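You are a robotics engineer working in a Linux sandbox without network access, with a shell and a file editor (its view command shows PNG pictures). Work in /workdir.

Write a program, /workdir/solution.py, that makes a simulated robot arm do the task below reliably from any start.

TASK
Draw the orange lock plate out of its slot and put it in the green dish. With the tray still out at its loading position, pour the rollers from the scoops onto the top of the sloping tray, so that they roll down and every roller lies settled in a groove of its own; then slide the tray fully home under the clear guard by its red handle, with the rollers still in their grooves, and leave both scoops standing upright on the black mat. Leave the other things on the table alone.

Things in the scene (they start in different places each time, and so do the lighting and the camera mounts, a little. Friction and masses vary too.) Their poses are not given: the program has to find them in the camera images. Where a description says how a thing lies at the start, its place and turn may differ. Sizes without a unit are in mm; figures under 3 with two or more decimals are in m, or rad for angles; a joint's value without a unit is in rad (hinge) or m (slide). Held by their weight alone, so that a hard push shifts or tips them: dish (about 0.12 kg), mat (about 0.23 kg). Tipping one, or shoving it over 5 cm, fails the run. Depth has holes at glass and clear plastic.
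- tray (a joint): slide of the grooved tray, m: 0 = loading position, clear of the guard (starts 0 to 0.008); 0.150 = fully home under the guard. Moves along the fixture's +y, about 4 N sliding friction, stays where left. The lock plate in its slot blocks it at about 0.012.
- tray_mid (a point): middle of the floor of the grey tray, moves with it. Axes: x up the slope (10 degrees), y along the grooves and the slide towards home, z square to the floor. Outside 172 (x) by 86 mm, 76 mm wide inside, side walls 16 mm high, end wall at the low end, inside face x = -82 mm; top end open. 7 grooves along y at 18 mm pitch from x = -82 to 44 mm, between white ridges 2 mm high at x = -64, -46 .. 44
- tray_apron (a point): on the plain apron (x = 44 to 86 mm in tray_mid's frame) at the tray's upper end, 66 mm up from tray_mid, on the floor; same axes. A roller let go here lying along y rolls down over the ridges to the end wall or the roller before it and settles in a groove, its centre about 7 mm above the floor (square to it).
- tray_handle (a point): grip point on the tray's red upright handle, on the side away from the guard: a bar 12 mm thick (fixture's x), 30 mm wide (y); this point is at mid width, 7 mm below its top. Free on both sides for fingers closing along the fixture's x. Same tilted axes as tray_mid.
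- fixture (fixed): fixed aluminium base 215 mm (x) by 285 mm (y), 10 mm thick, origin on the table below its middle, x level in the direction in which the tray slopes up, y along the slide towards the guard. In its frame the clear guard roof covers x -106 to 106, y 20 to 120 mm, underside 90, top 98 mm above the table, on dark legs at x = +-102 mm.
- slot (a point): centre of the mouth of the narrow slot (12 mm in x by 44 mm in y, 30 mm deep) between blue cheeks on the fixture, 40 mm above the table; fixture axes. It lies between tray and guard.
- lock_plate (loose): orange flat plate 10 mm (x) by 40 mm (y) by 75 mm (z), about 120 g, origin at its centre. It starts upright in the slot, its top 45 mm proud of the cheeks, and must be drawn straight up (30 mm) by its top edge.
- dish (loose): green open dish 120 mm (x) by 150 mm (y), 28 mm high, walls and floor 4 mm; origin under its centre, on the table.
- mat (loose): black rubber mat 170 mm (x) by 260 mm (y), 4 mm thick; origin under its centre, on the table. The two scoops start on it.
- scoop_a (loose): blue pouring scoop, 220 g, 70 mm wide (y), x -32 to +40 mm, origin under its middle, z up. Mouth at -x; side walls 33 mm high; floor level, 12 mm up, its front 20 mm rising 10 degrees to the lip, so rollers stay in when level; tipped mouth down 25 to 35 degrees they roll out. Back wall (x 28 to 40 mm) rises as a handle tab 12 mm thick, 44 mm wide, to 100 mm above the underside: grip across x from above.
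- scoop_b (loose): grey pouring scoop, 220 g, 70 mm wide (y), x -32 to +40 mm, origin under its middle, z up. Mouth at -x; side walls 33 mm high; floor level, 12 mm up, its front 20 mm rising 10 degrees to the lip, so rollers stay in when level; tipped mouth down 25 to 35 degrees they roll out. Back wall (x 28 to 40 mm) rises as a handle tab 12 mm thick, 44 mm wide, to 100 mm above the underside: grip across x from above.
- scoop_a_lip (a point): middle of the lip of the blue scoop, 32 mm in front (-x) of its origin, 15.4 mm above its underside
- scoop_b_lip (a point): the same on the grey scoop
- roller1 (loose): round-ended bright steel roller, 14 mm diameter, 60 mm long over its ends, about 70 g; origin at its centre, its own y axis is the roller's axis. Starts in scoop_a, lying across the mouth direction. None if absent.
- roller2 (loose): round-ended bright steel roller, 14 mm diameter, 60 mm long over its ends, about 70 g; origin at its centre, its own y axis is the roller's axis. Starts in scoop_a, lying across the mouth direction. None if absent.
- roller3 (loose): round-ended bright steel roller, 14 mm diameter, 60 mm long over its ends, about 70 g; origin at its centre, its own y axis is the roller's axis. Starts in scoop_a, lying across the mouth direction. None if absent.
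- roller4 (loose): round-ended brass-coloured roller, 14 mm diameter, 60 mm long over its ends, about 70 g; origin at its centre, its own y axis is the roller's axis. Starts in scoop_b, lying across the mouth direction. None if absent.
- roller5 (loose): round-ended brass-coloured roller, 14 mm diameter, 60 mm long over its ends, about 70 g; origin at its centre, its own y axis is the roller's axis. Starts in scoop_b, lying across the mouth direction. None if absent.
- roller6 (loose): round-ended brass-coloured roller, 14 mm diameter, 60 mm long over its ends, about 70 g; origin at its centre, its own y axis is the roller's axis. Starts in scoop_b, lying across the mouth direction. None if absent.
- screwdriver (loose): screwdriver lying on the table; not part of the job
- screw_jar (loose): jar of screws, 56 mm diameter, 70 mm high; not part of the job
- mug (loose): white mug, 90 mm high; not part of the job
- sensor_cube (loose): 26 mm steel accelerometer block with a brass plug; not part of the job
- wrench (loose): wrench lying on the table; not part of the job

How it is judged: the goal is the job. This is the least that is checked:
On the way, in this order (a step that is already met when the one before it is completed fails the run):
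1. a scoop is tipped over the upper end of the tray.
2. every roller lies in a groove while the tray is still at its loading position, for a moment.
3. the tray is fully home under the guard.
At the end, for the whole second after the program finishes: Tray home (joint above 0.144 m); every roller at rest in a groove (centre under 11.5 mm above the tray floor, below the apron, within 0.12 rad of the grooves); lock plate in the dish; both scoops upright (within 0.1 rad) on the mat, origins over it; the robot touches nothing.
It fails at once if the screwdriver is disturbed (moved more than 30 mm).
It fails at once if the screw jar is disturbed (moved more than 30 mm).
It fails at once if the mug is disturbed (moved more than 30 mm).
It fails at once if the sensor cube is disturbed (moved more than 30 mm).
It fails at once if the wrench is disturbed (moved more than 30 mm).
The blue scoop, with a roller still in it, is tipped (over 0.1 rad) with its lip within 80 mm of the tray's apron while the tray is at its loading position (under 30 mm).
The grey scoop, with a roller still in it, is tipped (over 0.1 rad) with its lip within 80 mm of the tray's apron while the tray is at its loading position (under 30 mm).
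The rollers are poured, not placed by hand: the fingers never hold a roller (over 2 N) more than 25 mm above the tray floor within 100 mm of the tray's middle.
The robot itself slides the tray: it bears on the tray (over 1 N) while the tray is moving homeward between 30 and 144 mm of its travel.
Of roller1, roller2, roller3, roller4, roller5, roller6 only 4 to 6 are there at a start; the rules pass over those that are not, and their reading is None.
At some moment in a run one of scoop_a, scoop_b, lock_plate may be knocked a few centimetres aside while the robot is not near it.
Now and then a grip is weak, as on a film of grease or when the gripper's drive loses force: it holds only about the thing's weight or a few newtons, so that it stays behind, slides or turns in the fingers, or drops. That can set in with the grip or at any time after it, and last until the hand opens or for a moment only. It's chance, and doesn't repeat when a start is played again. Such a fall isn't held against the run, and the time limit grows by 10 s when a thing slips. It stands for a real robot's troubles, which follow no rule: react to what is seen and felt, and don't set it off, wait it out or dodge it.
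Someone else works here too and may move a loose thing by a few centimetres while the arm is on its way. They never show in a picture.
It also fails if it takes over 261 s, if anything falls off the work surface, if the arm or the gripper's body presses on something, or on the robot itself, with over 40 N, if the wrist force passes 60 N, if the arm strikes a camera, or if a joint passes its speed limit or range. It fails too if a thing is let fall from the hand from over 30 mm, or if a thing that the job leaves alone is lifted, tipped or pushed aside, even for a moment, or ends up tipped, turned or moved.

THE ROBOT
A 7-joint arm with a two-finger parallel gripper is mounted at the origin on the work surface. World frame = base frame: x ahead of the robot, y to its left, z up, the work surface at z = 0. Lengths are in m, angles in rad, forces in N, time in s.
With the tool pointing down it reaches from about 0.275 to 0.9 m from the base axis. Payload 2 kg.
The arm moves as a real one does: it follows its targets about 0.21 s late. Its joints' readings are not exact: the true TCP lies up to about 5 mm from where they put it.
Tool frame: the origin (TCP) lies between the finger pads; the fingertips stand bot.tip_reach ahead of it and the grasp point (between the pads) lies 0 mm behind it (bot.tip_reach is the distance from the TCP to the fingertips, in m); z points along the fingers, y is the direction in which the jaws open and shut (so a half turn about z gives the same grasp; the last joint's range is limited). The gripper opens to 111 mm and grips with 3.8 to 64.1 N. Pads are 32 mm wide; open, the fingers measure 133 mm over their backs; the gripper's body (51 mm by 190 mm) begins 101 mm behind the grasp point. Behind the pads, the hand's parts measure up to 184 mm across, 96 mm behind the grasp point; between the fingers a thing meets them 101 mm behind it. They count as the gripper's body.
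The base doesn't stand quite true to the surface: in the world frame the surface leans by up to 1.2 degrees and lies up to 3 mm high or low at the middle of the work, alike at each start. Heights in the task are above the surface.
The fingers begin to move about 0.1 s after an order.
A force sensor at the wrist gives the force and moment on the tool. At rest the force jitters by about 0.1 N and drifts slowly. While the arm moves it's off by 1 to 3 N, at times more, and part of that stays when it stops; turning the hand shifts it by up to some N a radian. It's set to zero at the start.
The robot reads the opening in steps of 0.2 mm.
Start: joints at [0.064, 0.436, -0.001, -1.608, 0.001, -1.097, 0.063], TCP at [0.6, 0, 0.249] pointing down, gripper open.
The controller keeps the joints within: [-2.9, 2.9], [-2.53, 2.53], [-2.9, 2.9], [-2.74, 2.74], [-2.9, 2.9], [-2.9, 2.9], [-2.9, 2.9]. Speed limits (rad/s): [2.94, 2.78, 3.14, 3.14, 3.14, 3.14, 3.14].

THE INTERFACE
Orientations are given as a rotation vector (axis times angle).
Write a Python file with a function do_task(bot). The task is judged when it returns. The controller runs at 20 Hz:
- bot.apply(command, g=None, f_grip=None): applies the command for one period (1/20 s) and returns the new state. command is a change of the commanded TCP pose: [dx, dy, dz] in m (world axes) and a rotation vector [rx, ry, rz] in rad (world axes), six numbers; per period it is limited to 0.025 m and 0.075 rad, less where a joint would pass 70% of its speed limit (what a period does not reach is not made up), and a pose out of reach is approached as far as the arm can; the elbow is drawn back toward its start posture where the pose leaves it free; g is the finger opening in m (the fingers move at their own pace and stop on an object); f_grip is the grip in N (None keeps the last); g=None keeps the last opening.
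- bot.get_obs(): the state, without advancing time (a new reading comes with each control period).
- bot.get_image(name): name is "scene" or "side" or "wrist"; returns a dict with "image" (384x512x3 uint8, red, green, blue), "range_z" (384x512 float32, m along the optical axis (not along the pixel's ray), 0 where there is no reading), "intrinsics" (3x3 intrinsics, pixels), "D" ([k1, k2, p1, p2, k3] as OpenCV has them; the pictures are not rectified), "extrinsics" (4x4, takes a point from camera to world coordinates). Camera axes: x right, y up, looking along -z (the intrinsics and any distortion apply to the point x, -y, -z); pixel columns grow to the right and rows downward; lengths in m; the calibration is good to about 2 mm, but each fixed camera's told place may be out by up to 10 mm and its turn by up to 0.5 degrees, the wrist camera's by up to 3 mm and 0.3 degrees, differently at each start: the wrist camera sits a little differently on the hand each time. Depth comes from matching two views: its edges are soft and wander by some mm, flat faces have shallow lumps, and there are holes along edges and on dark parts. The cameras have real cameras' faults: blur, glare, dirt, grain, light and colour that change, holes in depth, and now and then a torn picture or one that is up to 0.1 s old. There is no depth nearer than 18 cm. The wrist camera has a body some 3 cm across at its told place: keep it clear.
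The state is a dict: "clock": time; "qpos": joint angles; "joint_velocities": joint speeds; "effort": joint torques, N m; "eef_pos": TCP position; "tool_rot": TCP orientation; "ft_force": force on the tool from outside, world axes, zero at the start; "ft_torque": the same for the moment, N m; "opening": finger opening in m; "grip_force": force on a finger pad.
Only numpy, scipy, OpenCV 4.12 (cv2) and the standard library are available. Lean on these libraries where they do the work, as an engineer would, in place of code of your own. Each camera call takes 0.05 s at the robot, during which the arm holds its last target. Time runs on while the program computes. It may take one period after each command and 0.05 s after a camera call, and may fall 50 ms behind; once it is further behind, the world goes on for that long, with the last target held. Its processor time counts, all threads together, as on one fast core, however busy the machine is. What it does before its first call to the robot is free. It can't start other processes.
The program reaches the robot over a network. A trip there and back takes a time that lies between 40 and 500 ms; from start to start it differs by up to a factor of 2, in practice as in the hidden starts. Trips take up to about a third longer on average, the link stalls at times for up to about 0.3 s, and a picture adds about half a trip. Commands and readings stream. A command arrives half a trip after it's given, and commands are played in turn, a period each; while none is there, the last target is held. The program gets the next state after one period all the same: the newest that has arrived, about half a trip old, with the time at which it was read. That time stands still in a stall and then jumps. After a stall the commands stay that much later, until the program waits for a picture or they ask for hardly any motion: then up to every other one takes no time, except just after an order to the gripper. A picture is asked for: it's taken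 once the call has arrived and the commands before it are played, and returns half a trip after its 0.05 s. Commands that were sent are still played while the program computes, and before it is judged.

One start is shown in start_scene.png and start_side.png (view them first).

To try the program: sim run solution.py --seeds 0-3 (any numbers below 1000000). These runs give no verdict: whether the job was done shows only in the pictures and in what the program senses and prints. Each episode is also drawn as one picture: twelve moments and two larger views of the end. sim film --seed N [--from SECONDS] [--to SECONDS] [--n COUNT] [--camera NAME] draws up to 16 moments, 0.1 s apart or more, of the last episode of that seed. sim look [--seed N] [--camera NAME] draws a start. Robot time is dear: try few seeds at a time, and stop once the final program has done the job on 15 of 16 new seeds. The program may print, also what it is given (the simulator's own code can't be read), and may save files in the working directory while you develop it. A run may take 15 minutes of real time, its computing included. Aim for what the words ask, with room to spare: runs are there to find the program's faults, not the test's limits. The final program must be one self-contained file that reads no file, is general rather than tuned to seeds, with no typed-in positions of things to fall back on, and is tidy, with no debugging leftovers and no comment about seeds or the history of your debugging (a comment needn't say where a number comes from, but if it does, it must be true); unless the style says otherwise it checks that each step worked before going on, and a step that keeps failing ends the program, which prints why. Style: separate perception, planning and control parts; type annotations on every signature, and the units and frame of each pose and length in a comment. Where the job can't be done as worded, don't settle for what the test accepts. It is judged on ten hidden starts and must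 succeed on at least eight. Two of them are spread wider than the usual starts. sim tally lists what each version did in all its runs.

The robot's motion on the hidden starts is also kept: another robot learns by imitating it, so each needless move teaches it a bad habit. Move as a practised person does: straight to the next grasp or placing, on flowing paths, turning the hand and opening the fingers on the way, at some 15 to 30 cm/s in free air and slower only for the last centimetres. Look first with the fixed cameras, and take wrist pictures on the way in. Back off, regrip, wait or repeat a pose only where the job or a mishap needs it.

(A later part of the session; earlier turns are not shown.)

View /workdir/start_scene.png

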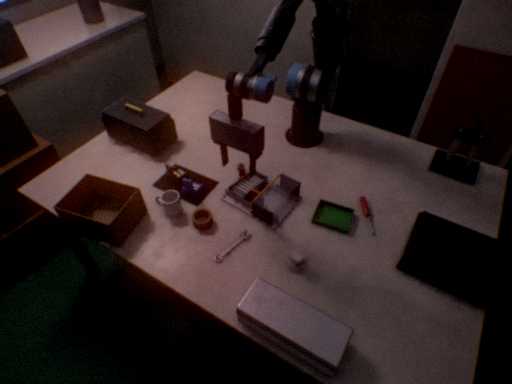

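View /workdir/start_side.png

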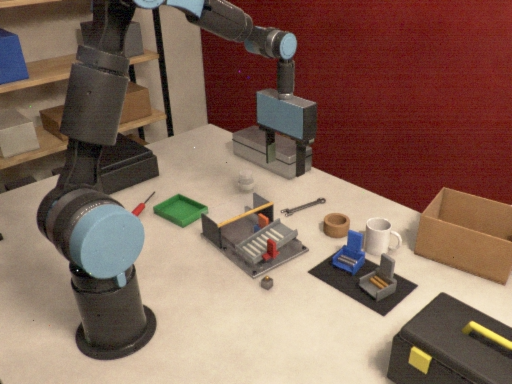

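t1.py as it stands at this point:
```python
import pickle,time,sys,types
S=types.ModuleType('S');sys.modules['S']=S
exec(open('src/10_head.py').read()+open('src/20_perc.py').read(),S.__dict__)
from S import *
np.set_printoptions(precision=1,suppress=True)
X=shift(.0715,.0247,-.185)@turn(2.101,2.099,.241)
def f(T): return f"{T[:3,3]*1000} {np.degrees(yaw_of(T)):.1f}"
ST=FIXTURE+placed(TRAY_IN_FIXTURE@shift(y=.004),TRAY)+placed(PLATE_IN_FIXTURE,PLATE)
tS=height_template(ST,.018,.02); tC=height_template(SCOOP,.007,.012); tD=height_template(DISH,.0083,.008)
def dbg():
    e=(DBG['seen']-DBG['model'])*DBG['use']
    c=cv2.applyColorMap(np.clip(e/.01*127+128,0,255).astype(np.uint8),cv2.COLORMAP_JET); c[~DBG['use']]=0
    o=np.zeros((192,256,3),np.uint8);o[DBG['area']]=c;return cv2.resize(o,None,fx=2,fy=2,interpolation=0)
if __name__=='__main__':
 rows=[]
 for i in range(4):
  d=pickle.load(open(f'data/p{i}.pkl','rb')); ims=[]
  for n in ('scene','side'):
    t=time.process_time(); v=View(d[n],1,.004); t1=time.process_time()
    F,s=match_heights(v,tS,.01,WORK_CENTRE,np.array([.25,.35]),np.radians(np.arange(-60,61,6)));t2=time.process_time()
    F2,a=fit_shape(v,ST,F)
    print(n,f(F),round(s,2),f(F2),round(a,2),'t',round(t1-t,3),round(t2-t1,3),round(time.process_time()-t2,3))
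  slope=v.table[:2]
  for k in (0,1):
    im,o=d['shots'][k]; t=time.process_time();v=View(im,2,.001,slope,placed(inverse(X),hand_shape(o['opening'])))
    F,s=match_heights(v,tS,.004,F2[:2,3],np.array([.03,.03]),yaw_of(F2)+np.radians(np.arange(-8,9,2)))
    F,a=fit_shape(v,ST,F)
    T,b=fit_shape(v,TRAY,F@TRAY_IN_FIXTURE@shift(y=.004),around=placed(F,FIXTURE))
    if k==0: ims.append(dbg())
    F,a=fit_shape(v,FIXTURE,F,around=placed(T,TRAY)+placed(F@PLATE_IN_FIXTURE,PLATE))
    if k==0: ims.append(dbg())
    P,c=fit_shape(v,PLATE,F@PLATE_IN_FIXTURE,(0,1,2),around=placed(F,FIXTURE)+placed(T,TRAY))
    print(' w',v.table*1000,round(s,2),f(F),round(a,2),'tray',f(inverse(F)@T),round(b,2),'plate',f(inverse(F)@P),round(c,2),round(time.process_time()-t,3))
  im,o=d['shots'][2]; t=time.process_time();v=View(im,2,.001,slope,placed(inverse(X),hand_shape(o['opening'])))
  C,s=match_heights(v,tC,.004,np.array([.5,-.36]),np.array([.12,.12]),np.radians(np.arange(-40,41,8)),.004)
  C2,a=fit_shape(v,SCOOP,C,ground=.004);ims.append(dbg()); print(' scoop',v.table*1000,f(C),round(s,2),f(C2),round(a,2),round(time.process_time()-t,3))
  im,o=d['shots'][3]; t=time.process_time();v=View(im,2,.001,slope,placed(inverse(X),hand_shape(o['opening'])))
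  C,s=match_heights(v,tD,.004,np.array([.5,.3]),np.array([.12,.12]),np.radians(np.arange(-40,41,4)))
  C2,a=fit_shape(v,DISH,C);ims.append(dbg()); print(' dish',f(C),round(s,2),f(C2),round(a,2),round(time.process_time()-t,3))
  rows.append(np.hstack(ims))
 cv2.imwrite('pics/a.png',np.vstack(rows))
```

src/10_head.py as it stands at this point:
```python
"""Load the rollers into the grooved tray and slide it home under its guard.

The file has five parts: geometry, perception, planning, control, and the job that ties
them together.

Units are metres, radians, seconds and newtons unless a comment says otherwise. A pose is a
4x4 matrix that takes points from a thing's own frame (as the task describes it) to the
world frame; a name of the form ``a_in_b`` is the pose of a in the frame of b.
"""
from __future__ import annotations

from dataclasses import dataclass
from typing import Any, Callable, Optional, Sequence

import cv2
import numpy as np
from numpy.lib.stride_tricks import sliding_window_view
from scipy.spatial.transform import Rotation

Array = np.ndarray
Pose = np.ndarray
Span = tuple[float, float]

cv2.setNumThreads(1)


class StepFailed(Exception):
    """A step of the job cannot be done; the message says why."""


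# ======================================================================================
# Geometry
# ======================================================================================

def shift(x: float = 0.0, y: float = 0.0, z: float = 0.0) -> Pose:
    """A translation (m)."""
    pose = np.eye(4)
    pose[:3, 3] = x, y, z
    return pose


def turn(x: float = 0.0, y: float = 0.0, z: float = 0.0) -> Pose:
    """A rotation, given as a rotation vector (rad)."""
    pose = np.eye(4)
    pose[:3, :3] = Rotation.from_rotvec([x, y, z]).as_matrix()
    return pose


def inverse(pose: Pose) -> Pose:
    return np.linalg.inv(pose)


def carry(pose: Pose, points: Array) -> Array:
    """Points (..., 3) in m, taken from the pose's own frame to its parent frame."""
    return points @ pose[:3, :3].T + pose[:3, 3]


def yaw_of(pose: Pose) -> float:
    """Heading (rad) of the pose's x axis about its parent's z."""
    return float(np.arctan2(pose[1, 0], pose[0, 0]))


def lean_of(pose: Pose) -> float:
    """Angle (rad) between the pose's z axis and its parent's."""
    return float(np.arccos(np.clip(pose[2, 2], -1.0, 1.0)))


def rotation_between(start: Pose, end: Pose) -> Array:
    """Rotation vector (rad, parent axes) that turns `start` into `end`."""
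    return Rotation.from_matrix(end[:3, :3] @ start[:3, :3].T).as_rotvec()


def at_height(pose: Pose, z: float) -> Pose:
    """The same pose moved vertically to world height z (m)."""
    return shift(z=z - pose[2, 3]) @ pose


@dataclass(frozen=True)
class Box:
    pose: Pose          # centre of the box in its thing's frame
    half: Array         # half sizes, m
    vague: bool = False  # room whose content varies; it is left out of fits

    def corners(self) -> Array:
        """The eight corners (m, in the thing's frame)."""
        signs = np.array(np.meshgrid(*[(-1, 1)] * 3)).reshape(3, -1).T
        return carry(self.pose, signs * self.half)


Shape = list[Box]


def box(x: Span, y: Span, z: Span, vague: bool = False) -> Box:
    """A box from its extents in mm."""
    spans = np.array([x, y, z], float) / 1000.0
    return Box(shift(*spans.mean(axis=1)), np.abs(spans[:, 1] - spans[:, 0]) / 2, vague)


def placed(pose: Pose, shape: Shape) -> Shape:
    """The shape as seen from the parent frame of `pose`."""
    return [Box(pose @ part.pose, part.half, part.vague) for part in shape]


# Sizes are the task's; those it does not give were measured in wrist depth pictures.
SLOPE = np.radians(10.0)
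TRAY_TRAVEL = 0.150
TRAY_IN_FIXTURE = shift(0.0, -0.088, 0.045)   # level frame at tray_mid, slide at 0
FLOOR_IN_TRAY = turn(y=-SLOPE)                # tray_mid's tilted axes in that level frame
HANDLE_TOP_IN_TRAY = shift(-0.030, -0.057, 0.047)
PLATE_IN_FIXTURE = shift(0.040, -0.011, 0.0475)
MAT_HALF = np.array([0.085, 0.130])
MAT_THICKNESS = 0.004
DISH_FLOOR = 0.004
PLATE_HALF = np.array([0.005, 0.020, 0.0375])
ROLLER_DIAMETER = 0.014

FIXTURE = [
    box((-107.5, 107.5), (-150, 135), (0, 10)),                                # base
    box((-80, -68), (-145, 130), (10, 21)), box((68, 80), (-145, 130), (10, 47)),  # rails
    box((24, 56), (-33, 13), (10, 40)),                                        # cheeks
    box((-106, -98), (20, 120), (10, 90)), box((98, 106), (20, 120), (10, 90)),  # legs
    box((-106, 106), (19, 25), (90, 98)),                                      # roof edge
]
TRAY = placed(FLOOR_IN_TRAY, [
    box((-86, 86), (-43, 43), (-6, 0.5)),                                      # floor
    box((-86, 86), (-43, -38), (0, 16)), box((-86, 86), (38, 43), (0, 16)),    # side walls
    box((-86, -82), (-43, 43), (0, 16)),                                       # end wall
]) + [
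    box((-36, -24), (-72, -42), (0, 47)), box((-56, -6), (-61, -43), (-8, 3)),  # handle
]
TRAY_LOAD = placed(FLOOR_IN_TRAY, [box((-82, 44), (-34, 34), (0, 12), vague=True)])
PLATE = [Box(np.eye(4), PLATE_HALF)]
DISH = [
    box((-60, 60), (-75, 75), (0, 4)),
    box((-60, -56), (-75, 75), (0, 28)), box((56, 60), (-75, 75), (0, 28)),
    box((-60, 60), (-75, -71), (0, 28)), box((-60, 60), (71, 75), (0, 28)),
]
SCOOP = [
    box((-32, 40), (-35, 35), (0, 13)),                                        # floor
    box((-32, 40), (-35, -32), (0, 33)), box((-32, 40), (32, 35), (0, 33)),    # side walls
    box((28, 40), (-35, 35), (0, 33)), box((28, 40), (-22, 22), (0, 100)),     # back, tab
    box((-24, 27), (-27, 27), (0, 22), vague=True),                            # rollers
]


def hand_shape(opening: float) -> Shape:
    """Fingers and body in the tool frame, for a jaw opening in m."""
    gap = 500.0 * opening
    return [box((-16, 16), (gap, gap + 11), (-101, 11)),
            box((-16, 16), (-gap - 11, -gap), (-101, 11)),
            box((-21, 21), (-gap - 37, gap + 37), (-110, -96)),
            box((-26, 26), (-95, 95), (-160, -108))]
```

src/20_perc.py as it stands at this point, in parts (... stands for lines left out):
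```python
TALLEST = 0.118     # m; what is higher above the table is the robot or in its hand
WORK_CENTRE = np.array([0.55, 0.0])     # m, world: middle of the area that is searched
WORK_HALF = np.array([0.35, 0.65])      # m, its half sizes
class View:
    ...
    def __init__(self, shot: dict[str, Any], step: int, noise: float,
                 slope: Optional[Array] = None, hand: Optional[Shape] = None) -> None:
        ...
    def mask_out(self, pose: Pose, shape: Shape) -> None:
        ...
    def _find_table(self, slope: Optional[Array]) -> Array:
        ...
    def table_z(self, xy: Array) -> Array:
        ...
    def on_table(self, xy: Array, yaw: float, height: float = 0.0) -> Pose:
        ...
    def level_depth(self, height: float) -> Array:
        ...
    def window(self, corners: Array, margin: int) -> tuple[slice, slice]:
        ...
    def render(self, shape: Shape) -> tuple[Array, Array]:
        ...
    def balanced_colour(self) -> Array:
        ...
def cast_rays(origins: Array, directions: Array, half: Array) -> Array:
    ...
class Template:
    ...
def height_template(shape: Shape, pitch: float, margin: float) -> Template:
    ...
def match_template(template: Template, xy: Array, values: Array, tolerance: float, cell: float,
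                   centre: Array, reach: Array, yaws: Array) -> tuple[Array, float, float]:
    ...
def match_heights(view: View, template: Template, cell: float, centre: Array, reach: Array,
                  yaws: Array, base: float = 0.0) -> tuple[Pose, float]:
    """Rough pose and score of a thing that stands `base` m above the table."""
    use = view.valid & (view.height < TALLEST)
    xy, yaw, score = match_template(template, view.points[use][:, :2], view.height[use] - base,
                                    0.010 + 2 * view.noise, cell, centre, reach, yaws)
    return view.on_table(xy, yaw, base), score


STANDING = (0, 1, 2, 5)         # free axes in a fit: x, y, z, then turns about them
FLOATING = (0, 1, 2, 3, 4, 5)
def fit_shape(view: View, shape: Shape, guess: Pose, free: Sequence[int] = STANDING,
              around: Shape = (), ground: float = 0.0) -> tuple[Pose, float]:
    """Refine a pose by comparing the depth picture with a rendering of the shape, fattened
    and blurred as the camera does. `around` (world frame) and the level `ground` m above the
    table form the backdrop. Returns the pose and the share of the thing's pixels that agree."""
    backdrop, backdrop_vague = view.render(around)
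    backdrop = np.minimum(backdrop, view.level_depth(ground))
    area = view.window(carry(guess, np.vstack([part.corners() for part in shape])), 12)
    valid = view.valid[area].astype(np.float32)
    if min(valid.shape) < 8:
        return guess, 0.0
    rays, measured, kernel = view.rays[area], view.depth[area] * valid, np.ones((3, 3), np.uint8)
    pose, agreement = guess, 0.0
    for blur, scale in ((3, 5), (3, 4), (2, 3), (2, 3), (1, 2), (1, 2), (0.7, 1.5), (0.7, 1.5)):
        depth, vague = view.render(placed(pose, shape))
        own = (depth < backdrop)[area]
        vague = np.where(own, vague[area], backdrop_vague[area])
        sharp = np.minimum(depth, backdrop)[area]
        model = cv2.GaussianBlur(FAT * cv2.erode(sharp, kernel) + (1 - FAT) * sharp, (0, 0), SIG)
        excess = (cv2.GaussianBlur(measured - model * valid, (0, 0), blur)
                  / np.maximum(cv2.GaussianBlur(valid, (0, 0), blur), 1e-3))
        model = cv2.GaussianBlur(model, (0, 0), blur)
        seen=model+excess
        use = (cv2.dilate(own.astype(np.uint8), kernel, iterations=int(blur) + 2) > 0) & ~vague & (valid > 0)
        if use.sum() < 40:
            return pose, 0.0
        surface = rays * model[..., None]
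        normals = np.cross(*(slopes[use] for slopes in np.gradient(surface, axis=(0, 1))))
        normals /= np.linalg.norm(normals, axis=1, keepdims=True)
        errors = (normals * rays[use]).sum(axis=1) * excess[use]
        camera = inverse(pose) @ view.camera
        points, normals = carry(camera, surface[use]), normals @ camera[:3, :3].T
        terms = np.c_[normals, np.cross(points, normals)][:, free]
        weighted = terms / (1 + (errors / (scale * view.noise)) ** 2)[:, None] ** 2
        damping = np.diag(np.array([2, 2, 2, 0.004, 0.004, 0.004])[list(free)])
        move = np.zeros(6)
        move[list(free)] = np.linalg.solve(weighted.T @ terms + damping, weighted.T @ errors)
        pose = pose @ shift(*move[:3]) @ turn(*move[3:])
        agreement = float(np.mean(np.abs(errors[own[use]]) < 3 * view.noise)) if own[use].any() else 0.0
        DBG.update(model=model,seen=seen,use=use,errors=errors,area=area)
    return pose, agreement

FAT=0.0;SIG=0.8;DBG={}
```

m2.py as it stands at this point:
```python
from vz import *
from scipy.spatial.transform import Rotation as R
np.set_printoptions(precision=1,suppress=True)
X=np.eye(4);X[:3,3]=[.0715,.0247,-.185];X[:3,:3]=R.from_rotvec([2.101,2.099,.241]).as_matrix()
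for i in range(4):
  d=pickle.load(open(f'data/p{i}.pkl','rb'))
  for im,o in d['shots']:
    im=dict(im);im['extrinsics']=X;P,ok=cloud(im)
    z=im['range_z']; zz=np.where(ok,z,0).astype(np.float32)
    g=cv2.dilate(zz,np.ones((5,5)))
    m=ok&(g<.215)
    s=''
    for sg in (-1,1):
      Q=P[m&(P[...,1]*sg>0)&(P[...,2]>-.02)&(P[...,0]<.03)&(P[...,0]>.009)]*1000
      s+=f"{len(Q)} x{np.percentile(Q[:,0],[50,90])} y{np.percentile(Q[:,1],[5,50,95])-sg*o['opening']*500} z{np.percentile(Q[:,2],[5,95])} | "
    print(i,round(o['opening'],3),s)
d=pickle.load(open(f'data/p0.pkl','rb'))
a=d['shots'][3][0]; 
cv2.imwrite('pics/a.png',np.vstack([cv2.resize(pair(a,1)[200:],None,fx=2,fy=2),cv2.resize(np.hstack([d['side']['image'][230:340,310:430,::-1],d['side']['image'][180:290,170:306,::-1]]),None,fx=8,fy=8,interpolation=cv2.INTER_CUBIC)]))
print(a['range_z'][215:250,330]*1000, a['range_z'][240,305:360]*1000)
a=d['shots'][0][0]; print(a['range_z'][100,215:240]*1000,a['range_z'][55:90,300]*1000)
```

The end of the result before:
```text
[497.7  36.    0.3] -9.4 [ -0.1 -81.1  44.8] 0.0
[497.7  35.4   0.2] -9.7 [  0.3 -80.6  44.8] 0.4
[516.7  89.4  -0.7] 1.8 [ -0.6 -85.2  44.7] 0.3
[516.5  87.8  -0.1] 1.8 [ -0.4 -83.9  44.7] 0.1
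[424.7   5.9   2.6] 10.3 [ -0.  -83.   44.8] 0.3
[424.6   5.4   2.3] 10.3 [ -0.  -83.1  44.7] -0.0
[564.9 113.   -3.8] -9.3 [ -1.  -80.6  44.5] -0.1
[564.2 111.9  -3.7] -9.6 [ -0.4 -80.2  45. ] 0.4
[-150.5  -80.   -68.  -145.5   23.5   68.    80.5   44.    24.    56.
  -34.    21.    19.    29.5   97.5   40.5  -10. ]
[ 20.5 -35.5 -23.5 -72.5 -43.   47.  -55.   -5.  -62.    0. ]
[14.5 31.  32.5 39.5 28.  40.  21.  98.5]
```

```bash
cd /workdir; python3 - <<'E'
s=open('src/10_head.py').read()
a=s.index("TRAY_IN_FIXTURE ="); b=s.index("def hand_shape")
s=s[:a]+'''TRAY_IN_FIXTURE = shift(0.0, -0.086, 0.045)   # level frame at tray_mid, slide at 0
FLOOR_IN_TRAY = turn(y=-SLOPE)                # tray_mid's tilted axes in that level frame
HANDLE_TOP_IN_TRAY = shift(-0.0295, -0.058, 0.047)
PLATE_IN_FIXTURE = shift(0.040, -0.010, 0.0475)
MAT_HALF = np.array([0.085, 0.130])
MAT_THICKNESS = 0.004
DISH_HALF = np.array([0.060, 0.075])
DISH_FLOOR = 0.004
PLATE_HALF = np.array([0.005, 0.020, 0.0375])
TAB_THICKNESS = 0.012                         # of the scoops' tabs and the tray's handle

FIXTURE = [
    box((-107.5, 107.5), (-150, 135), (0, 10)),                                # base
    box((-80, -68), (-145, 130), (10, 23)), box((68, 80), (-145, 130), (10, 44)),  # rails
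    box((24, 56), (-34, 16), (10, 40)),                                        # cheeks
    box((-106, -98), (20, 120), (10, 90)), box((98, 106), (20, 120), (10, 90)),  # legs
    box((-106, 106), (19, 27), (90, 98)),                                      # roof edge
]
HANDLE = [box((-35.5, -23.5), (-73, -43), (0, 47)), box((-55, -5), (-62, -43), (-8, 0))]
TRAY = HANDLE + placed(FLOOR_IN_TRAY, [
    box((-86, 86), (-43, 43), (-6, 0.5)),                                      # floor
    box((-86, 86), (-43, -38), (0, 16)), box((-86, 86), (38, 43), (0, 16)),    # side walls
    box((-86, -82), (-43, 43), (0, 21)),                                       # end wall
])
LOADED_TRAY = TRAY + placed(FLOOR_IN_TRAY, [box((-80, 40), (-33, 33), (0, 12), vague=True)])
PLATE = [Box(np.eye(4), PLATE_HALF)]
STATION = (FIXTURE + placed(TRAY_IN_FIXTURE @ shift(y=0.004), TRAY)
           + placed(PLATE_IN_FIXTURE, PLATE))
DISH = [
    box((-60, 60), (-75, 75), (0, 4)),
    box((-60, -56), (-75, 75), (0, 28)), box((56, 60), (-75, 75), (0, 28)),
    box((-60, 60), (-75, -71), (0, 28)), box((-60, 60), (71, 75), (0, 28)),
]
SCOOP = [
    box((-32, 40), (-35, 35), (0, 14)),                                        # floor
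    box((-32, 40), (-35, -31), (0, 33)), box((-32, 40), (31, 35), (0, 33)),    # side walls
    box((28, 40), (-35, 35), (0, 40)), box((28, 40), (-22, 22), (0, 100)),     # back, tab
    box((-26, 27), (-27, 27), (0, 22), vague=True),                            # rollers
]


'''+s[b:]
open('src/10_head.py','w').write(s)

s=open('src/20_perc.py').read()
s=s.replace("cv2.GaussianBlur(FAT * cv2.erode(sharp, kernel) + (1 - FAT) * sharp, (0, 0), SIG)","cv2.GaussianBlur(np.minimum(depth, backdrop)[area], (0, 0), 0.8)")
s=s.replace("        sharp = np.minimum(depth, backdrop)[area]\n","").replace("        seen=model+excess\n","")
s=s.replace("        DBG.update(model=model,seen=seen,use=use,errors=errors,area=area)\n","").replace("\nFAT=0.0;SIG=0.8;DBG={}\n","")
s=s.replace("""shape, fattened
    and blurred as the camera does.""","""shape, its edges
    softened like the camera's.""")
s=s.replace("""                  yaws: Array, base: float = 0.0) -> tuple[Pose, float]:
    \"\"\"Rough pose and score of a thing that stands `base` m above the table.\"\"\"
    use = view.valid & (view.height < TALLEST)
""","""                  yaws: Array, base: float = 0.0, skip: Sequence[Pose] = ()) -> tuple[Pose, float]:
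    \"\"\"Rough pose and score of a thing that stands `base` m above the table, leaving out what
    lies close round the poses in `skip`.\"\"\"
    use = view.valid & (view.height < TALLEST)
    for pose in skip:
        use &= np.linalg.norm(view.points[..., :2] - pose[:2, 3], axis=-1) > 0.055
""")
s+='''

def patch_template(half: Array, pitch: float) -> Template:
    """A flat rectangle of half sizes `half` (m): 1 inside, 0 in a border round it."""
    axes = [np.arange(0.004, size + 0.025, pitch) for size in half]
    places = np.dstack(np.meshgrid(*[np.r_[-axis, axis] for axis in axes])).reshape(-1, 2)
    inside = (np.abs(places) < half).all(axis=1).astype(np.float32)
    return Template(places, inside, np.full(len(places), 1 / len(places), np.float32))


def match_patch(view: View, template: Template, marked: Array, top: float, cell: float,
                centre: Array, reach: Array, yaws: Array) -> tuple[Pose, float]:
    """Rough pose and score of a low thing, `top` m high, from the pixels marked as its colour."""
    use = view.clear & (~view.valid | (np.abs(view.height - top / 2) < top / 2 + 3 * view.noise))
    points = carry(view.camera, view.rays[use] * view.level_depth(top / 2)[use][:, None])
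    xy, yaw, score = match_template(template, points[:, :2], marked[use], 0.5, cell, centre, reach, yaws)
    return view.on_table(xy, yaw), score


def fan(middle: float, spread: float, step: float) -> Array:
    """Headings (rad) about `middle` (rad); `spread` and `step` are in degrees."""
    return middle + np.radians(np.arange(-spread, spread + 1e-6, step))


def square(half: float) -> Array:
    return np.array([half, half])


STATION_TEMPLATE = height_template(STATION, 0.018, 0.020)
SCOOP_TEMPLATE = height_template(SCOOP, 0.007, 0.012)
DISH_TEMPLATE = height_template(DISH, 0.0083, 0.008)
MAT_PATCH = patch_template(MAT_HALF, 0.015)
DISH_PATCH = patch_template(DISH_HALF, 0.017)


def is_dark(view: View) -> Array:
    return view.balanced_colour().mean(axis=-1) < 0.45


def is_green(view: View) -> Array:
    red, green, blue = np.moveaxis(view.balanced_colour(), -1, 0)
    return green > 1.15 * np.maximum(red, blue) + 0.02


def is_orange(view: View) -> Array:
    red, green, blue = np.moveaxis(view.balanced_colour(), -1, 0)
    return (red > 1.3 * green) & (red > 1.7 * blue + 0.05) & (green > 0.95 * blue)


@dataclass
class Scene:
    """Where things were last seen (world poses)."""
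    fixture: Pose
    tray: Pose          # level frame at tray_mid
    dish: Pose
    mat: Pose
    scoops: list[Pose]

    def station(self) -> Shape:
        return placed(self.fixture, FIXTURE) + placed(self.tray, LOADED_TRAY)

    def slide(self) -> float:
        """How far (m) the tray is along its travel."""
        return float((inverse(self.fixture @ TRAY_IN_FIXTURE) @ self.tray)[1, 3])


def survey(view: View) -> Optional[Scene]:
    """The layout to a centimetre or two from a fixed camera, or None if something is not seen."""
    fixture, fixture_score = match_heights(view, STATION_TEMPLATE, 0.010, WORK_CENTRE,
                                           np.array([0.27, 0.35]), fan(0.0, 66, 6))
    fixture, _ = fit_shape(view, STATION, fixture)
    dish, dish_score = match_patch(view, DISH_PATCH, is_green(view), 0.028, 0.012,
                                   WORK_CENTRE, WORK_HALF, fan(0.0, 30, 30))
    dark = is_dark(view)
    mat, _ = match_patch(view, MAT_PATCH, dark, MAT_THICKNESS, 0.015, WORK_CENTRE, WORK_HALF, fan(0.0, 45, 15))
    mat, mat_score = match_patch(view, MAT_PATCH, dark, MAT_THICKNESS, 0.005, mat[:2, 3],
                                 square(0.025), fan(yaw_of(mat), 12, 3))
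    scoops = find_scoops(view, mat)
    log('survey',fixture_score,dish_score,mat_score,len(scoops))
    if fixture_score < 0.2 or dish_score < 0.4 or mat_score < 0.3 or len(scoops) < 2:
        return None
    return Scene(fixture, fixture @ TRAY_IN_FIXTURE, dish, mat, scoops)


def find_scoops(view: View, mat: Pose) -> list[Pose]:
    """Up to two scoops standing on or by the mat, in a fixed camera's view."""
    scoops: list[Pose] = []
    for _ in range(2):
        pose, score = match_heights(view, SCOOP_TEMPLATE, 0.006, mat[:2, 3], np.array([0.09, 0.13]),
                                    fan(yaw_of(mat), 40, 10), MAT_THICKNESS, scoops)
        log(' scoop score',score)
        if score > 0.15:
            scoops.append(fit_shape(view, SCOOP, pose, (0, 1, 5))[0])
    return scoops


def locate_station(view: View, scene: Scene) -> bool:
    """Update fixture and tray from a wrist view that shows both, the plate still in its slot."""
    rough, score = match_heights(view, STATION_TEMPLATE, 0.004, scene.fixture[:2, 3], square(0.035),
                                 fan(yaw_of(scene.fixture), 8, 2))
    fixture, _ = fit_shape(view, STATION, rough)
    tray, agreement = fit_shape(view, TRAY, fixture @ TRAY_IN_FIXTURE @ shift(y=0.004),
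                                around=placed(fixture, FIXTURE))
    fixture, _ = fit_shape(view, FIXTURE + placed(PLATE_IN_FIXTURE, PLATE), fixture, around=placed(tray, TRAY))
    twist = yaw_of(inverse(fixture) @ tray)
    log('station',score,agreement,twist,fixture,inverse(fixture)@tray)
    if score < 0.2 or agreement < 0.8 or abs(twist) > 0.03:
        return False
    scene.fixture, scene.tray = fixture @ turn(z=twist / 2), tray @ turn(z=-twist / 2)
    return True


def locate_tray(view: View, scene: Scene) -> bool:
    """Update the tray's place, not its heading, from a wrist view."""
    tray, agreement = fit_shape(view, LOADED_TRAY, scene.tray, (0, 1, 2), placed(scene.fixture, FIXTURE))
    log('tray',agreement,inverse(scene.tray)@tray)
    if agreement > 0.7:
        scene.tray = tray
    return agreement > 0.7


def locate_handle(view: View, scene: Scene) -> bool:
    """Update the tray's slide from its handle alone, wherever it is along its travel."""
    start = scene.fixture @ TRAY_IN_FIXTURE @ HANDLE_TOP_IN_TRAY
    points = carry(inverse(start), view.points[view.valid])
    top = points[(np.abs(points[:, 0]) < 0.008) & (np.abs(points[:, 2]) < 0.004)
                 & (points[:, 1] > -0.03) & (points[:, 1] < TRAY_TRAVEL + 0.008)]
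    if len(top) < 25:
        return False
    guess = scene.fixture @ TRAY_IN_FIXTURE @ shift(y=float(np.percentile(top[:, 1], 3)) + 0.014)
    scene.tray, agreement = fit_shape(view, LOADED_TRAY, guess, (0, 1), placed(scene.fixture, FIXTURE))
    log('handle',len(top),agreement,inverse(guess)@scene.tray,scene.slide())
    return True


def locate_dish(view: View, near: Pose) -> Optional[Pose]:
    rough, score = match_heights(view, DISH_TEMPLATE, 0.004, near[:2, 3], square(0.07), fan(yaw_of(near), 44, 4))
    dish, agreement = fit_shape(view, DISH, rough, (0, 1, 5))
    log('dish',score,agreement,dish)
    return dish if score > 0.25 and agreement > 0.6 else None


def locate_mat(view: View, near: Pose) -> Pose:
    """The mat in a wrist view. An edge that is out of view stays about where it was."""
    mat, score = match_patch(view, MAT_PATCH, is_dark(view), MAT_THICKNESS, 0.005, near[:2, 3],
                             square(0.05), fan(yaw_of(near), 12, 3))
    log('mat',score,inverse(near)@mat)
    return mat if score > 0.2 else near


def locate_scoop(view: View, near: Pose) -> Optional[Pose]:
    """A scoop standing within some centimetres of `near`, in a wrist view."""
    rough, score = match_heights(view, SCOOP_TEMPLATE, 0.004, near[:2, 3], square(0.055),
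                                 fan(yaw_of(near), 56, 7), MAT_THICKNESS)
    scoop, agreement = fit_shape(view, SCOOP, rough, ground=MAT_THICKNESS)
    log('scoop',score,agreement,scoop,inverse(near)@scoop)
    return scoop if score > 0.4 and agreement > 0.7 else None


def locate_held_scoop(view: View, expected: Pose, around: Shape) -> Optional[Pose]:
    """The scoop in the fingers, which may have slid or turned there."""
    scoop, agreement = fit_shape(view, SCOOP, expected, FLOATING, around)
    log('held',agreement,inverse(expected)@scoop)
    return scoop if agreement > 0.7 else None


def count_in_scoop(view: View, scoop: Pose) -> int:
    """How many rollers lie in the scoop, from how much of its floor they cover."""
    points = carry(inverse(scoop), view.points[view.valid])
    floor = points[(np.abs(points[:, 0] + 0.003) < 0.027) & (np.abs(points[:, 1]) < 0.02)
                   & (np.abs(points[:, 2] - 0.02) < 0.015)]
    covered = float(np.mean(floor[:, 2] > 0.0205)) * 0.054 if len(floor) else 0.0
    log('in scoop',len(floor),covered/0.0135)
    return round(covered / 0.0135)
'''
open('src/20_perc.py','w').write(s)
E
cat > src/30_plan.py <<'E'


# ======================================================================================
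# Planning
# ======================================================================================

PERIOD = 0.05       # s
FAST, BRISK, SLOW = 0.28, 0.16, 0.06    # m/s: free air, near things, last centimetres
TURN_RATE = 1.0     # rad/s

# Fingers down, jaws along a thing's x, wrist camera on its -y side.
HAND_DOWN = turn(z=-np.pi / 2) @ turn(x=np.pi)
JAWS_READY = 0.042  # m, opening with which plate, tab and handle are approached
JAWS_WIDE = 0.108   # m, opening that leaves the wrist camera a clear view of the tray

PLATE_GRIP = shift(z=PLATE_HALF[2] - 0.013) @ HAND_DOWN     # TCP in the plate's frame
SCOOP_GRIP = shift(0.034, 0.0, 0.060) @ HAND_DOWN           # TCP in a scoop's frame
# TCP in the tray's frame: set back along the handle so that the pads stay clear of the guard.
HANDLE_GRIP = HANDLE_TOP_IN_TRAY @ shift(0.0, -0.009, -0.012) @ HAND_DOWN

TRAVEL_Z = 0.195    # m, world: TCP height at which a held plate or scoop clears everything
CARRY_TILT = np.radians(-4.0)   # mouth up, so that the rollers rest against the back wall
POUR_TILT = np.radians(32.0)
POUR_RATE = np.radians(28.0)    # rad/s
LAY_TILT = np.radians(45.0)     # the plate is let go leaning this far, and settles flat
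SCOOP_TOE = shift(x=-0.032)     # front edge of a scoop's underside, in its frame
TOE_ON_APRON = np.array([0.076, 0.0, 0.007])    # m, where that edge stays, in tray_mid's frame


@dataclass(frozen=True)
class Leg:
    """A straight stretch of a path."""
    pose: Pose                          # TCP at its end, world
    speed: float = FAST                 # m/s
    turn_rate: float = TURN_RATE        # rad/s
    opening: Optional[float] = None     # m, ordered as the stretch begins


def trajectory(start: Pose, legs: Sequence[Leg], blend: float) -> list[tuple[Pose, Optional[float]]]:
    """TCP pose and opening for each period. The legs are run at their speeds and the result is
    smoothed over `blend` s, which rounds corners and eases starts and stops."""
    knots = np.array([np.r_[pose[:3, 3], rotation_between(start, pose)]
                      for pose in [start] + [leg.pose for leg in legs]])
    durations = [max(np.linalg.norm(step[:3]) / leg.speed, np.linalg.norm(step[3:]) / leg.turn_rate, 1e-3)
                 for step, leg in zip(np.diff(knots, axis=0), legs)]
    times = np.r_[0.0, np.cumsum(durations)]
    window = np.hanning(round(blend / PERIOD) + 2)[1:-1]
    ticks = PERIOD * np.arange(2 - len(window), np.ceil(times[-1] / PERIOD) + len(window))
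    samples = np.array([np.convolve(np.interp(ticks, times, knot), window / window.sum(), "valid")
                        for knot in knots.T]).T
    current = np.clip(np.searchsorted(times, PERIOD * np.arange(len(samples)) - blend / 2) - 1, 0, len(legs) - 1)
    heading = shift(*-start[:3, 3]) @ start
    return [(shift(*sample[:3]) @ turn(*sample[3:]) @ heading, legs[index].opening)
            for sample, index in zip(samples, current)]


def raised(pose: Pose, height: float) -> Pose:
    """The same pose `height` m higher."""
    return shift(z=height) @ pose


def descend_to(grip: Pose, clear: float, opening: Optional[float] = None) -> list[Leg]:
    """Line up `clear` m above a TCP pose and come straight down on it."""
    return [Leg(raised(grip, clear), opening=opening), Leg(raised(grip, 0.015), BRISK), Leg(grip, SLOW)]


def lift_from(start: Pose, clear: float, over: Pose) -> list[Leg]:
    """Rise straight up by `clear` m and go on to the TCP pose `over`, gaining its height early."""
    top = raised(start, clear)
    gap = over[:2, 3] - top[:2, 3]
    share = min(0.3, 0.03 / max(float(np.linalg.norm(gap)), 1e-6))
    crest = shift(*(share * gap)) @ at_height(top, max(top[2, 3], over[2, 3]))
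    return [Leg(raised(start, 0.012), 1.5 * SLOW), Leg(top, BRISK), Leg(crest), Leg(over)]


def viewpoint(thing: Pose, grip: Pose, back: float, z: float) -> Pose:
    """TCP pose at world height `z`, over a grip (in the thing's frame) but `back` m towards the
    thing's +y, from where the fingers do not hide it from the wrist camera."""
    return at_height(thing @ shift(y=back) @ grip, z)


def laying_pose(dish: Pose, yaw: float) -> Pose:
    """Pose of the plate leaning on its foot in the dish, so that it settles in the middle."""
    floor = dish @ turn(z=yaw - yaw_of(dish)) @ shift(z=DISH_FLOOR + 0.002)
    return floor @ shift(x=0.032) @ turn(y=-LAY_TILT) @ shift(PLATE_HALF[0], 0.0, PLATE_HALF[2])


def pouring_pose(tray: Pose, tilt: float) -> Pose:
    """Pose of a scoop tipped mouth down by `tilt` (rad), its toe just above the apron."""
    return tray @ shift(*carry(FLOOR_IN_TRAY, TOE_ON_APRON)) @ turn(y=-tilt) @ inverse(SCOOP_TOE)


def pouring_legs(tray: Pose, hand_in_scoop: Pose) -> list[Leg]:
    """Lower the scoop between the tray's walls and tip it about its toe."""
    level = pouring_pose(tray, 0.0) @ hand_in_scoop
    cradled = pouring_pose(tray, CARRY_TILT) @ hand_in_scoop
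    return [Leg(raised(cradled, 0.028), BRISK), Leg(raised(level, 0.003), SLOW)] + [
        Leg(pouring_pose(tray, tilt) @ hand_in_scoop, SLOW, POUR_RATE) for tilt in np.linspace(0.1, POUR_TILT, 6)]


def parking_pose(mat: Pose, wanted: Pose, other: Pose) -> Pose:
    """The pose nearest `wanted` at which a scoop stands well on the mat and clear of the other."""
    axes = [np.linspace(-size, size, 21) for size in MAT_HALF - 0.048]
    places = carry(mat, np.dstack(np.meshgrid(*axes, [0.0])).reshape(-1, 3))[:, :2]
    crowding = np.maximum(0.105 - np.linalg.norm(places - other[:2, 3], axis=1), 0.0)
    best = places[np.argmin(np.linalg.norm(places - wanted[:2, 3], axis=1) + 20 * crowding)]
    return shift(*(best - wanted[:2, 3])) @ wanted
E
sed -i 's/np.dstack(np.meshgrid(\*axes, \[0.0\]))/np.stack(np.meshgrid(*axes, [0.0]), axis=-1)/' src/30_plan.py
cat > src/40_ctl.py <<'E'


# ======================================================================================
# Control
# ======================================================================================

FORCE_LIMIT = 28.0      # N of unexpected wrist force at which a move is abandoned
EMPTY_JAWS = 0.005      # m; a smaller opening means that nothing is held


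class Slipped(Exception):
    """The fingers have lost, or never got, the thing they should hold."""


class Blocked(StepFailed):
    """The hand met something on its way."""


class Robot:
    """Streams paths to the arm, watches grip and wrist force, and takes pictures."""

    def __init__(self, bot: Any) -> None:
        self.bot = bot
        self.state: dict[str, Any] = bot.get_obs()
        self.target = self.measured_pose()      # commanded TCP, world
        self.opening: float = self.state["opening"]     # m, commanded
        self.holding = False
        self.slope: Optional[Array] = None      # the table's, as last seen
        self.camera_in_tool = inverse(self.target) @ bot.get_image("wrist")["extrinsics"]

    def measured_pose(self) -> Pose:
        return shift(*self.state["eef_pos"]) @ turn(*self.state["tool_rot"])

    def _step(self, pose: Pose, opening: Optional[float] = None, grip: Optional[float] = None) -> None:
        command = np.r_[pose[:3, 3] - self.target[:3, 3], rotation_between(self.target, pose)]
        order = None if opening == self.opening else opening
        self.state = self.bot.apply(command, order, grip)
        self.target = pose
        self.opening = self.opening if opening is None else opening

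    def wait(self, seconds: float) -> None:
        for _ in range(round(seconds / PERIOD)):
            self._step(self.target)

    def move(self, legs: Sequence[Leg], blend: float = 0.45, force_limit: float = FORCE_LIMIT) -> None:
        """Follow the legs. Raises Slipped if a held thing is lost, Blocked on a collision."""
        rest = np.array(self.state["ft_force"])
        passed = [self.target]
        for pose, opening in trajectory(self.target, legs, blend):
            self._step(pose, opening)
            passed.append(pose)
            if np.linalg.norm(self.state["ft_force"] - rest) > force_limit:
                self._back_off(passed)
                raise Blocked("the hand met something on its way")
            if self.holding and self.state["opening"] < EMPTY_JAWS:
                self.holding = False
                self._brake(passed)
                raise Slipped

    def _brake(self, passed: Sequence[Pose]) -> None:
        """Come to rest gently from the speed of the last step."""
        step = passed[-1][:3, 3] - passed[-2][:3, 3]
        for share in (0.75, 0.5, 0.25):
            self._step(shift(*(share * step)) @ self.target)

    def _back_off(self, passed: Sequence[Pose]) -> None:
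        """Retrace the path to a little before where the arm was held up."""
        gaps = [np.linalg.norm(pose[:3, 3] - self.state["eef_pos"]) for pose in passed]
        for pose in passed[max(int(np.argmin(gaps)) - 4, 0):-1][::-1]:
            self._step(pose)
        self.wait(0.3)

    def grasp(self, width: float, force: float) -> None:
        """Close with `force` N on a thing `width` m wide. Raises Slipped if it is not there."""
        self.wait(0.1)
        self._step(self.target, 0.0, force)
        for _ in range(40):
            before = self.state
            self._step(self.target)
            still = self.state["clock"] > before["clock"] and before["opening"] - self.state["opening"] < 5e-4
            if still and (self.state["grip_force"] > 1.0 or self.state["opening"] < EMPTY_JAWS):
                break
        log('grasp',self.state['opening'],self.state['grip_force'],self.state['ft_force'])
        self.holding = abs(self.state["opening"] - width) < 0.004
        if not self.holding:
            raise Slipped

    def release(self, opening: float, seconds: float = 0.3) -> None:
        """Open the fingers to `opening` m and give them `seconds` to clear the thing."""
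        self.holding = False
        self._step(self.target, opening)
        self.wait(seconds)

    def look(self) -> View:
        """A wrist picture, taken once the arm has caught up with its target."""
        self.wait(0.25)
        shot = self.bot.get_image("wrist")
        self.state = self.bot.get_obs()
        hand = placed(inverse(self.camera_in_tool), hand_shape(self.state["opening"]))
        view = View(shot, 2, 0.001, self.slope, hand)
        self.slope = view.table[:2]
        tool = self.tool_in(view)
        log('look',self.state['clock'],inverse(self.target)@tool,view.table,self.state['ft_force'])
        if np.linalg.norm(tool[:3, 3] - self.target[:3, 3]) > 0.008:    # a command was cut short
            self.target = tool
        if self.holding and self.state["opening"] < EMPTY_JAWS:
            self.holding = False
            raise Slipped
        return view

    def tool_in(self, view: View) -> Pose:
        """TCP pose (world) when the wrist picture was taken."""
        return view.camera @ inverse(self.camera_in_tool)

    def overview(self, camera: str) -> View:
        """A picture from a fixed camera."""
        return View(self.bot.get_image(camera), 1, 0.004)
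E
cat > src/50_job.py <<'E'


# ======================================================================================
# The job
# ======================================================================================

def do_task(bot):
    robot=Robot(bot)
    v=robot.overview('side'); scene=survey(v); robot.slope=v.table[:2]
    robot.move([Leg(viewpoint(scene.fixture@PLATE_IN_FIXTURE,PLATE_GRIP,0.008,0.24),opening=JAWS_READY)])
    assert locate_station(robot.look(),scene)
    grip=scene.fixture@PLATE_IN_FIXTURE@PLATE_GRIP
    robot.move(descend_to(grip,0.05))
    robot.grasp(0.01,20)
    yaw=yaw_of(scene.fixture)
    over=viewpoint(scene.dish@turn(z=yaw-yaw_of(scene.dish)),HAND_DOWN,0.0,TRAVEL_Z)
    robot.move(lift_from(grip,0.09,over))
    scene.dish=locate_dish(robot.look(),scene.dish)
    lay=laying_pose(scene.dish,yaw)@PLATE_GRIP
    robot.move(descend_to(lay,0.04))
    robot.wait(.15)
    robot.release(0.034,0.4)
    robot.move([Leg(lay@shift(z=-0.04),BRISK),Leg(over)])
    robot.look()
    order=sorted(range(2),key=lambda i:-scene.scoops[i][1,3])
    legs=[]
    for i in order:
        hover=viewpoint(scene.scoops[i],SCOOP_GRIP,0.025,TRAVEL_Z)
        robot.move(legs+[Leg(hover,opening=JAWS_READY)])
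        v=robot.look()
        scoop=scene.scoops[i]=locate_scoop(v,scene.scoops[i]); count_in_scoop(v,scoop); scene.mat=locate_mat(v,scene.mat)
        grip=scoop@SCOOP_GRIP
        robot.move(descend_to(grip,0.065))
        robot.grasp(0.012,45)
        over=at_height(pouring_pose(scene.tray,CARRY_TILT)@SCOOP_GRIP,TRAVEL_Z)
        legs=lift_from(grip,0.10,over)
        legs[1:3]=[Leg(l.pose@inverse(SCOOP_GRIP)@shift(.034,0,.06)@turn(y=-CARRY_TILT)@HAND_DOWN,l.speed) for l in legs[1:3]]
        robot.move(legs,0.6)
        v=robot.look(); tool=robot.tool_in(v)
        held=locate_held_scoop(v,tool@inverse(SCOOP_GRIP),scene.station()); count_in_scoop(v,held)
        v.mask_out(held,SCOOP); v.valid&=v.clear; locate_tray(v,scene)
        his=inverse(held)@tool
        robot.move(pouring_legs(scene.tray,his),0.35)
        robot.wait(0.7)
        hover=viewpoint(scoop,his,0.0,TRAVEL_Z)
        robot.move([Leg(raised(robot.target,0.03),BRISK),Leg(at_height(over,TRAVEL_Z-.01)),Leg(hover)])
        v=robot.look(); tool=robot.tool_in(v)
        held=locate_held_scoop(v,tool@inverse(his),placed(scene.scoops[1-i],SCOOP)); count_in_scoop(v,held)
        v.mask_out(held,SCOOP); v.valid&=v.clear; scene.mat=locate_mat(v,scene.mat)
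        scene.scoops[i]=parking_pose(scene.mat,scoop,scene.scoops[1-i])
        down=raised(scene.scoops[i]@SCOOP_GRIP,0.001)
        robot.move(descend_to(down,0.10))
        robot.wait(.15)
        robot.release(JAWS_READY)
        legs=[Leg(raised(down,0.07),BRISK)]
    hover=at_height(scene.tray@HANDLE_GRIP,0.21)
    robot.move(lift_from(robot.target,0.07,hover)[1:-1]+[Leg(hover,opening=JAWS_WIDE)])
    v=robot.look(); locate_tray(v,scene); log('slide',scene.slide())
    grip=scene.tray@HANDLE_GRIP
    robot.move(descend_to(grip,0.05,JAWS_READY))
    robot.grasp(0.012,12)
    along=scene.fixture[:3,1]; rest=TRAY_TRAVEL-scene.slide()
    robot.move([Leg(shift(*along*(rest-.015))@grip,0.10),Leg(shift(*along*(rest+.003))@grip,0.03)])
    robot.wait(0.3)
    robot.release(JAWS_READY)
    robot.move([Leg(raised(robot.target,0.04),BRISK),Leg(raised(robot.target,0.11))])
    locate_handle(robot.look(),scene)
E
cat > build.sh <<'E'
#!/bin/bash
cd /workdir; cat src/10_head.py src/20_perc.py src/30_plan.py src/40_ctl.py src/50_job.py > full.py
grep -vE '^\s*log\(' full.py > solution.py
E
chmod +x build.sh
cat > dev.py <<'E'
import numpy as np, pickle, os, sys, types, traceback, hashlib
from scipy.spatial.transform import Rotation as R
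S=types.ModuleType('S');sys.modules['S']=S
exec(compile(open('/workdir/full.py').read(),'full.py','exec'),S.__dict__)
def fmt(x):
    if isinstance(x,np.ndarray) and x.shape==(4,4):
        return '<'+' '.join(f'{v:.1f}' for v in x[:3,3]*1000)+' | '+' '.join(f'{v:.1f}' for v in np.degrees(R.from_matrix(x[:3,:3]).as_rotvec()))+'>'
    if isinstance(x,np.ndarray): return np.array2string(x,precision=4 if abs(x).max()<.1 else 2,suppress_small=True)
    if isinstance(x,(float,np.floating)): return f'{x:.4g}'
    return str(x)
REC={'shots':[],'steps':[],'log':[]}
def log(*a):
    REC['log'].append((len(REC['shots']),len(REC['steps']),a)); print(*map(fmt,a))
S.log=log
class Proxy:
    def __init__(s,b): s.b=b; s.tip_reach=b.tip_reach
    def get_obs(s): return s.b.get_obs()
    def get_image(s,n):
        im=s.b.get_image(n); REC['shots'].append((n,im,s.b.get_obs())); return im
    def apply(s,c,g=None,f_grip=None):
        o=s.b.apply(c,g,f_grip); REC['steps'].append((np.array(c),g,f_grip,o)); return o
def do_task(bot):
    tag=f'{os.getpid()}_{os.urandom(2).hex()}'; print('REC',tag)
    try: S.do_task(Proxy(bot))
    except Exception: print(traceback.format_exc()[-900:])
    finally: pickle.dump(REC,open(f'/workdir/rec/{tag}.pkl','wb'))
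E
cat > r.sh <<'E'
#!/bin/bash
# run dev wrapper, name the recordings by seed
cd /workdir; ./build.sh; sim run ${2:-dev.py} --seeds $1 > last.txt 2>&1
python3 - <<'P'
import re,os
t=open('last.txt').read(); open('all.txt','a').write(t)
for m in re.finditer(r'seed (\d+): (?:(?!\nseed ).)*?REC (\w+)',t,re.S):
    try: os.rename(f'rec/{m[2]}.pkl',f'rec/s{m[1]}.pkl')
    except Exception as e: print(e)
P
cat last.txt
E
chmod +x r.sh; mkdir -p rec; ./build.sh
cat > t4.py <<'E'
from dev import *
import time
from S import *
for i in range(4):
  d=pickle.load(open(f'data/p{i}.pkl','rb'))
  for n in ('side','scene'):
    t=time.process_time();sc=survey(View(d[n],1,.004)); print(n,time.process_time()-t)
    if sc: log(sc.fixture,sc.dish,sc.mat,*sc.scoops)
E
export OMP_NUM_THREADS=1 OPENBLAS_NUM_THREADS=1; python3 t4.py
```

```text
 scoop score 0.5879
 scoop score 0.5187
survey 0.4209 0.55 0.7557 2
side 1.086765299
<509.2 46.2 10.5 | 0.6 -0.3 -9.1> <562.0 324.0 13.8 | 0.7 -0.1 -30.0> <525.0 -330.0 6.8 | 0.6 -0.3 6.0> <533.9 -384.6 10.3 | 0.6 -0.3 -0.1> <531.1 -278.5 11.4 | 0.6 -0.3 6.1>
 scoop score 0.1046
 scoop score 0.1046
survey 0.3587 0.8875 0.5256 0
scene 0.39082199100000015
 scoop score 0.5742
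 scoop score 0.4887
survey 0.3974 0.75 0.7571 2
side 1.2358318499999998
<524.1 89.0 -5.2 | -0.1 0.1 2.3> <514.0 384.0 -4.5 | -0.1 0.1 0.0> <565.0 -250.0 -3.4 | -0.1 0.1 -3.0> <590.3 -316.2 0.7 | -0.1 0.1 6.5> <573.7 -190.1 0.5 | -0.1 0.1 -11.0>
 scoop score 0.3409
 scoop score 0.2024
survey 0.4315 0.7875 0.598 2
scene 0.595610792
<520.9 88.0 -0.7 | 0.1 0.1 3.3> <526.0 372.0 -1.4 | 0.1 0.1 0.0> <565.0 -255.0 -2.7 | 0.1 0.1 -3.0> <575.0 -198.2 1.4 | 0.1 0.1 -9.9> <586.6 -313.9 1.1 | 0.1 0.1 0.9>
 scoop score 0.5528
 scoop score 0.5086
survey 0.3497 0.7958 0.6847 2
side 0.4001039549999996
<427.1 0.0 -3.6 | 0.3 0.4 10.3> <382.0 432.0 -1.9 | 0.2 0.4 0.0> <475.0 -360.0 -5.9 | 0.2 0.4 -6.0> <461.0 -423.5 -2.0 | 0.3 0.4 7.0> <481.6 -314.6 -1.7 | 0.3 0.4 7.5>
 scoop score 0.06595
 scoop score 0.06595
survey 0.3105 0.8125 0.5313 0
scene 0.349641332
 scoop score 0.5649
 scoop score 0.4989
survey 0.3831 0.8 0.8068 2
side 0.49383317000000027
<558.6 115.5 2.4 | 0.6 0.5 -9.4> <454.0 432.0 6.7 | 0.6 0.5 0.0> <475.0 -265.0 -1.1 | 0.7 0.4 6.0> <510.9 -315.7 2.0 | 0.6 0.5 4.5> <499.1 -209.8 3.3 | 0.7 0.4 11.9>
 scoop score 0.08912
 scoop score 0.08912
survey 0.4228 0.825 0.5455 0
scene 0.42917932599999986
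```

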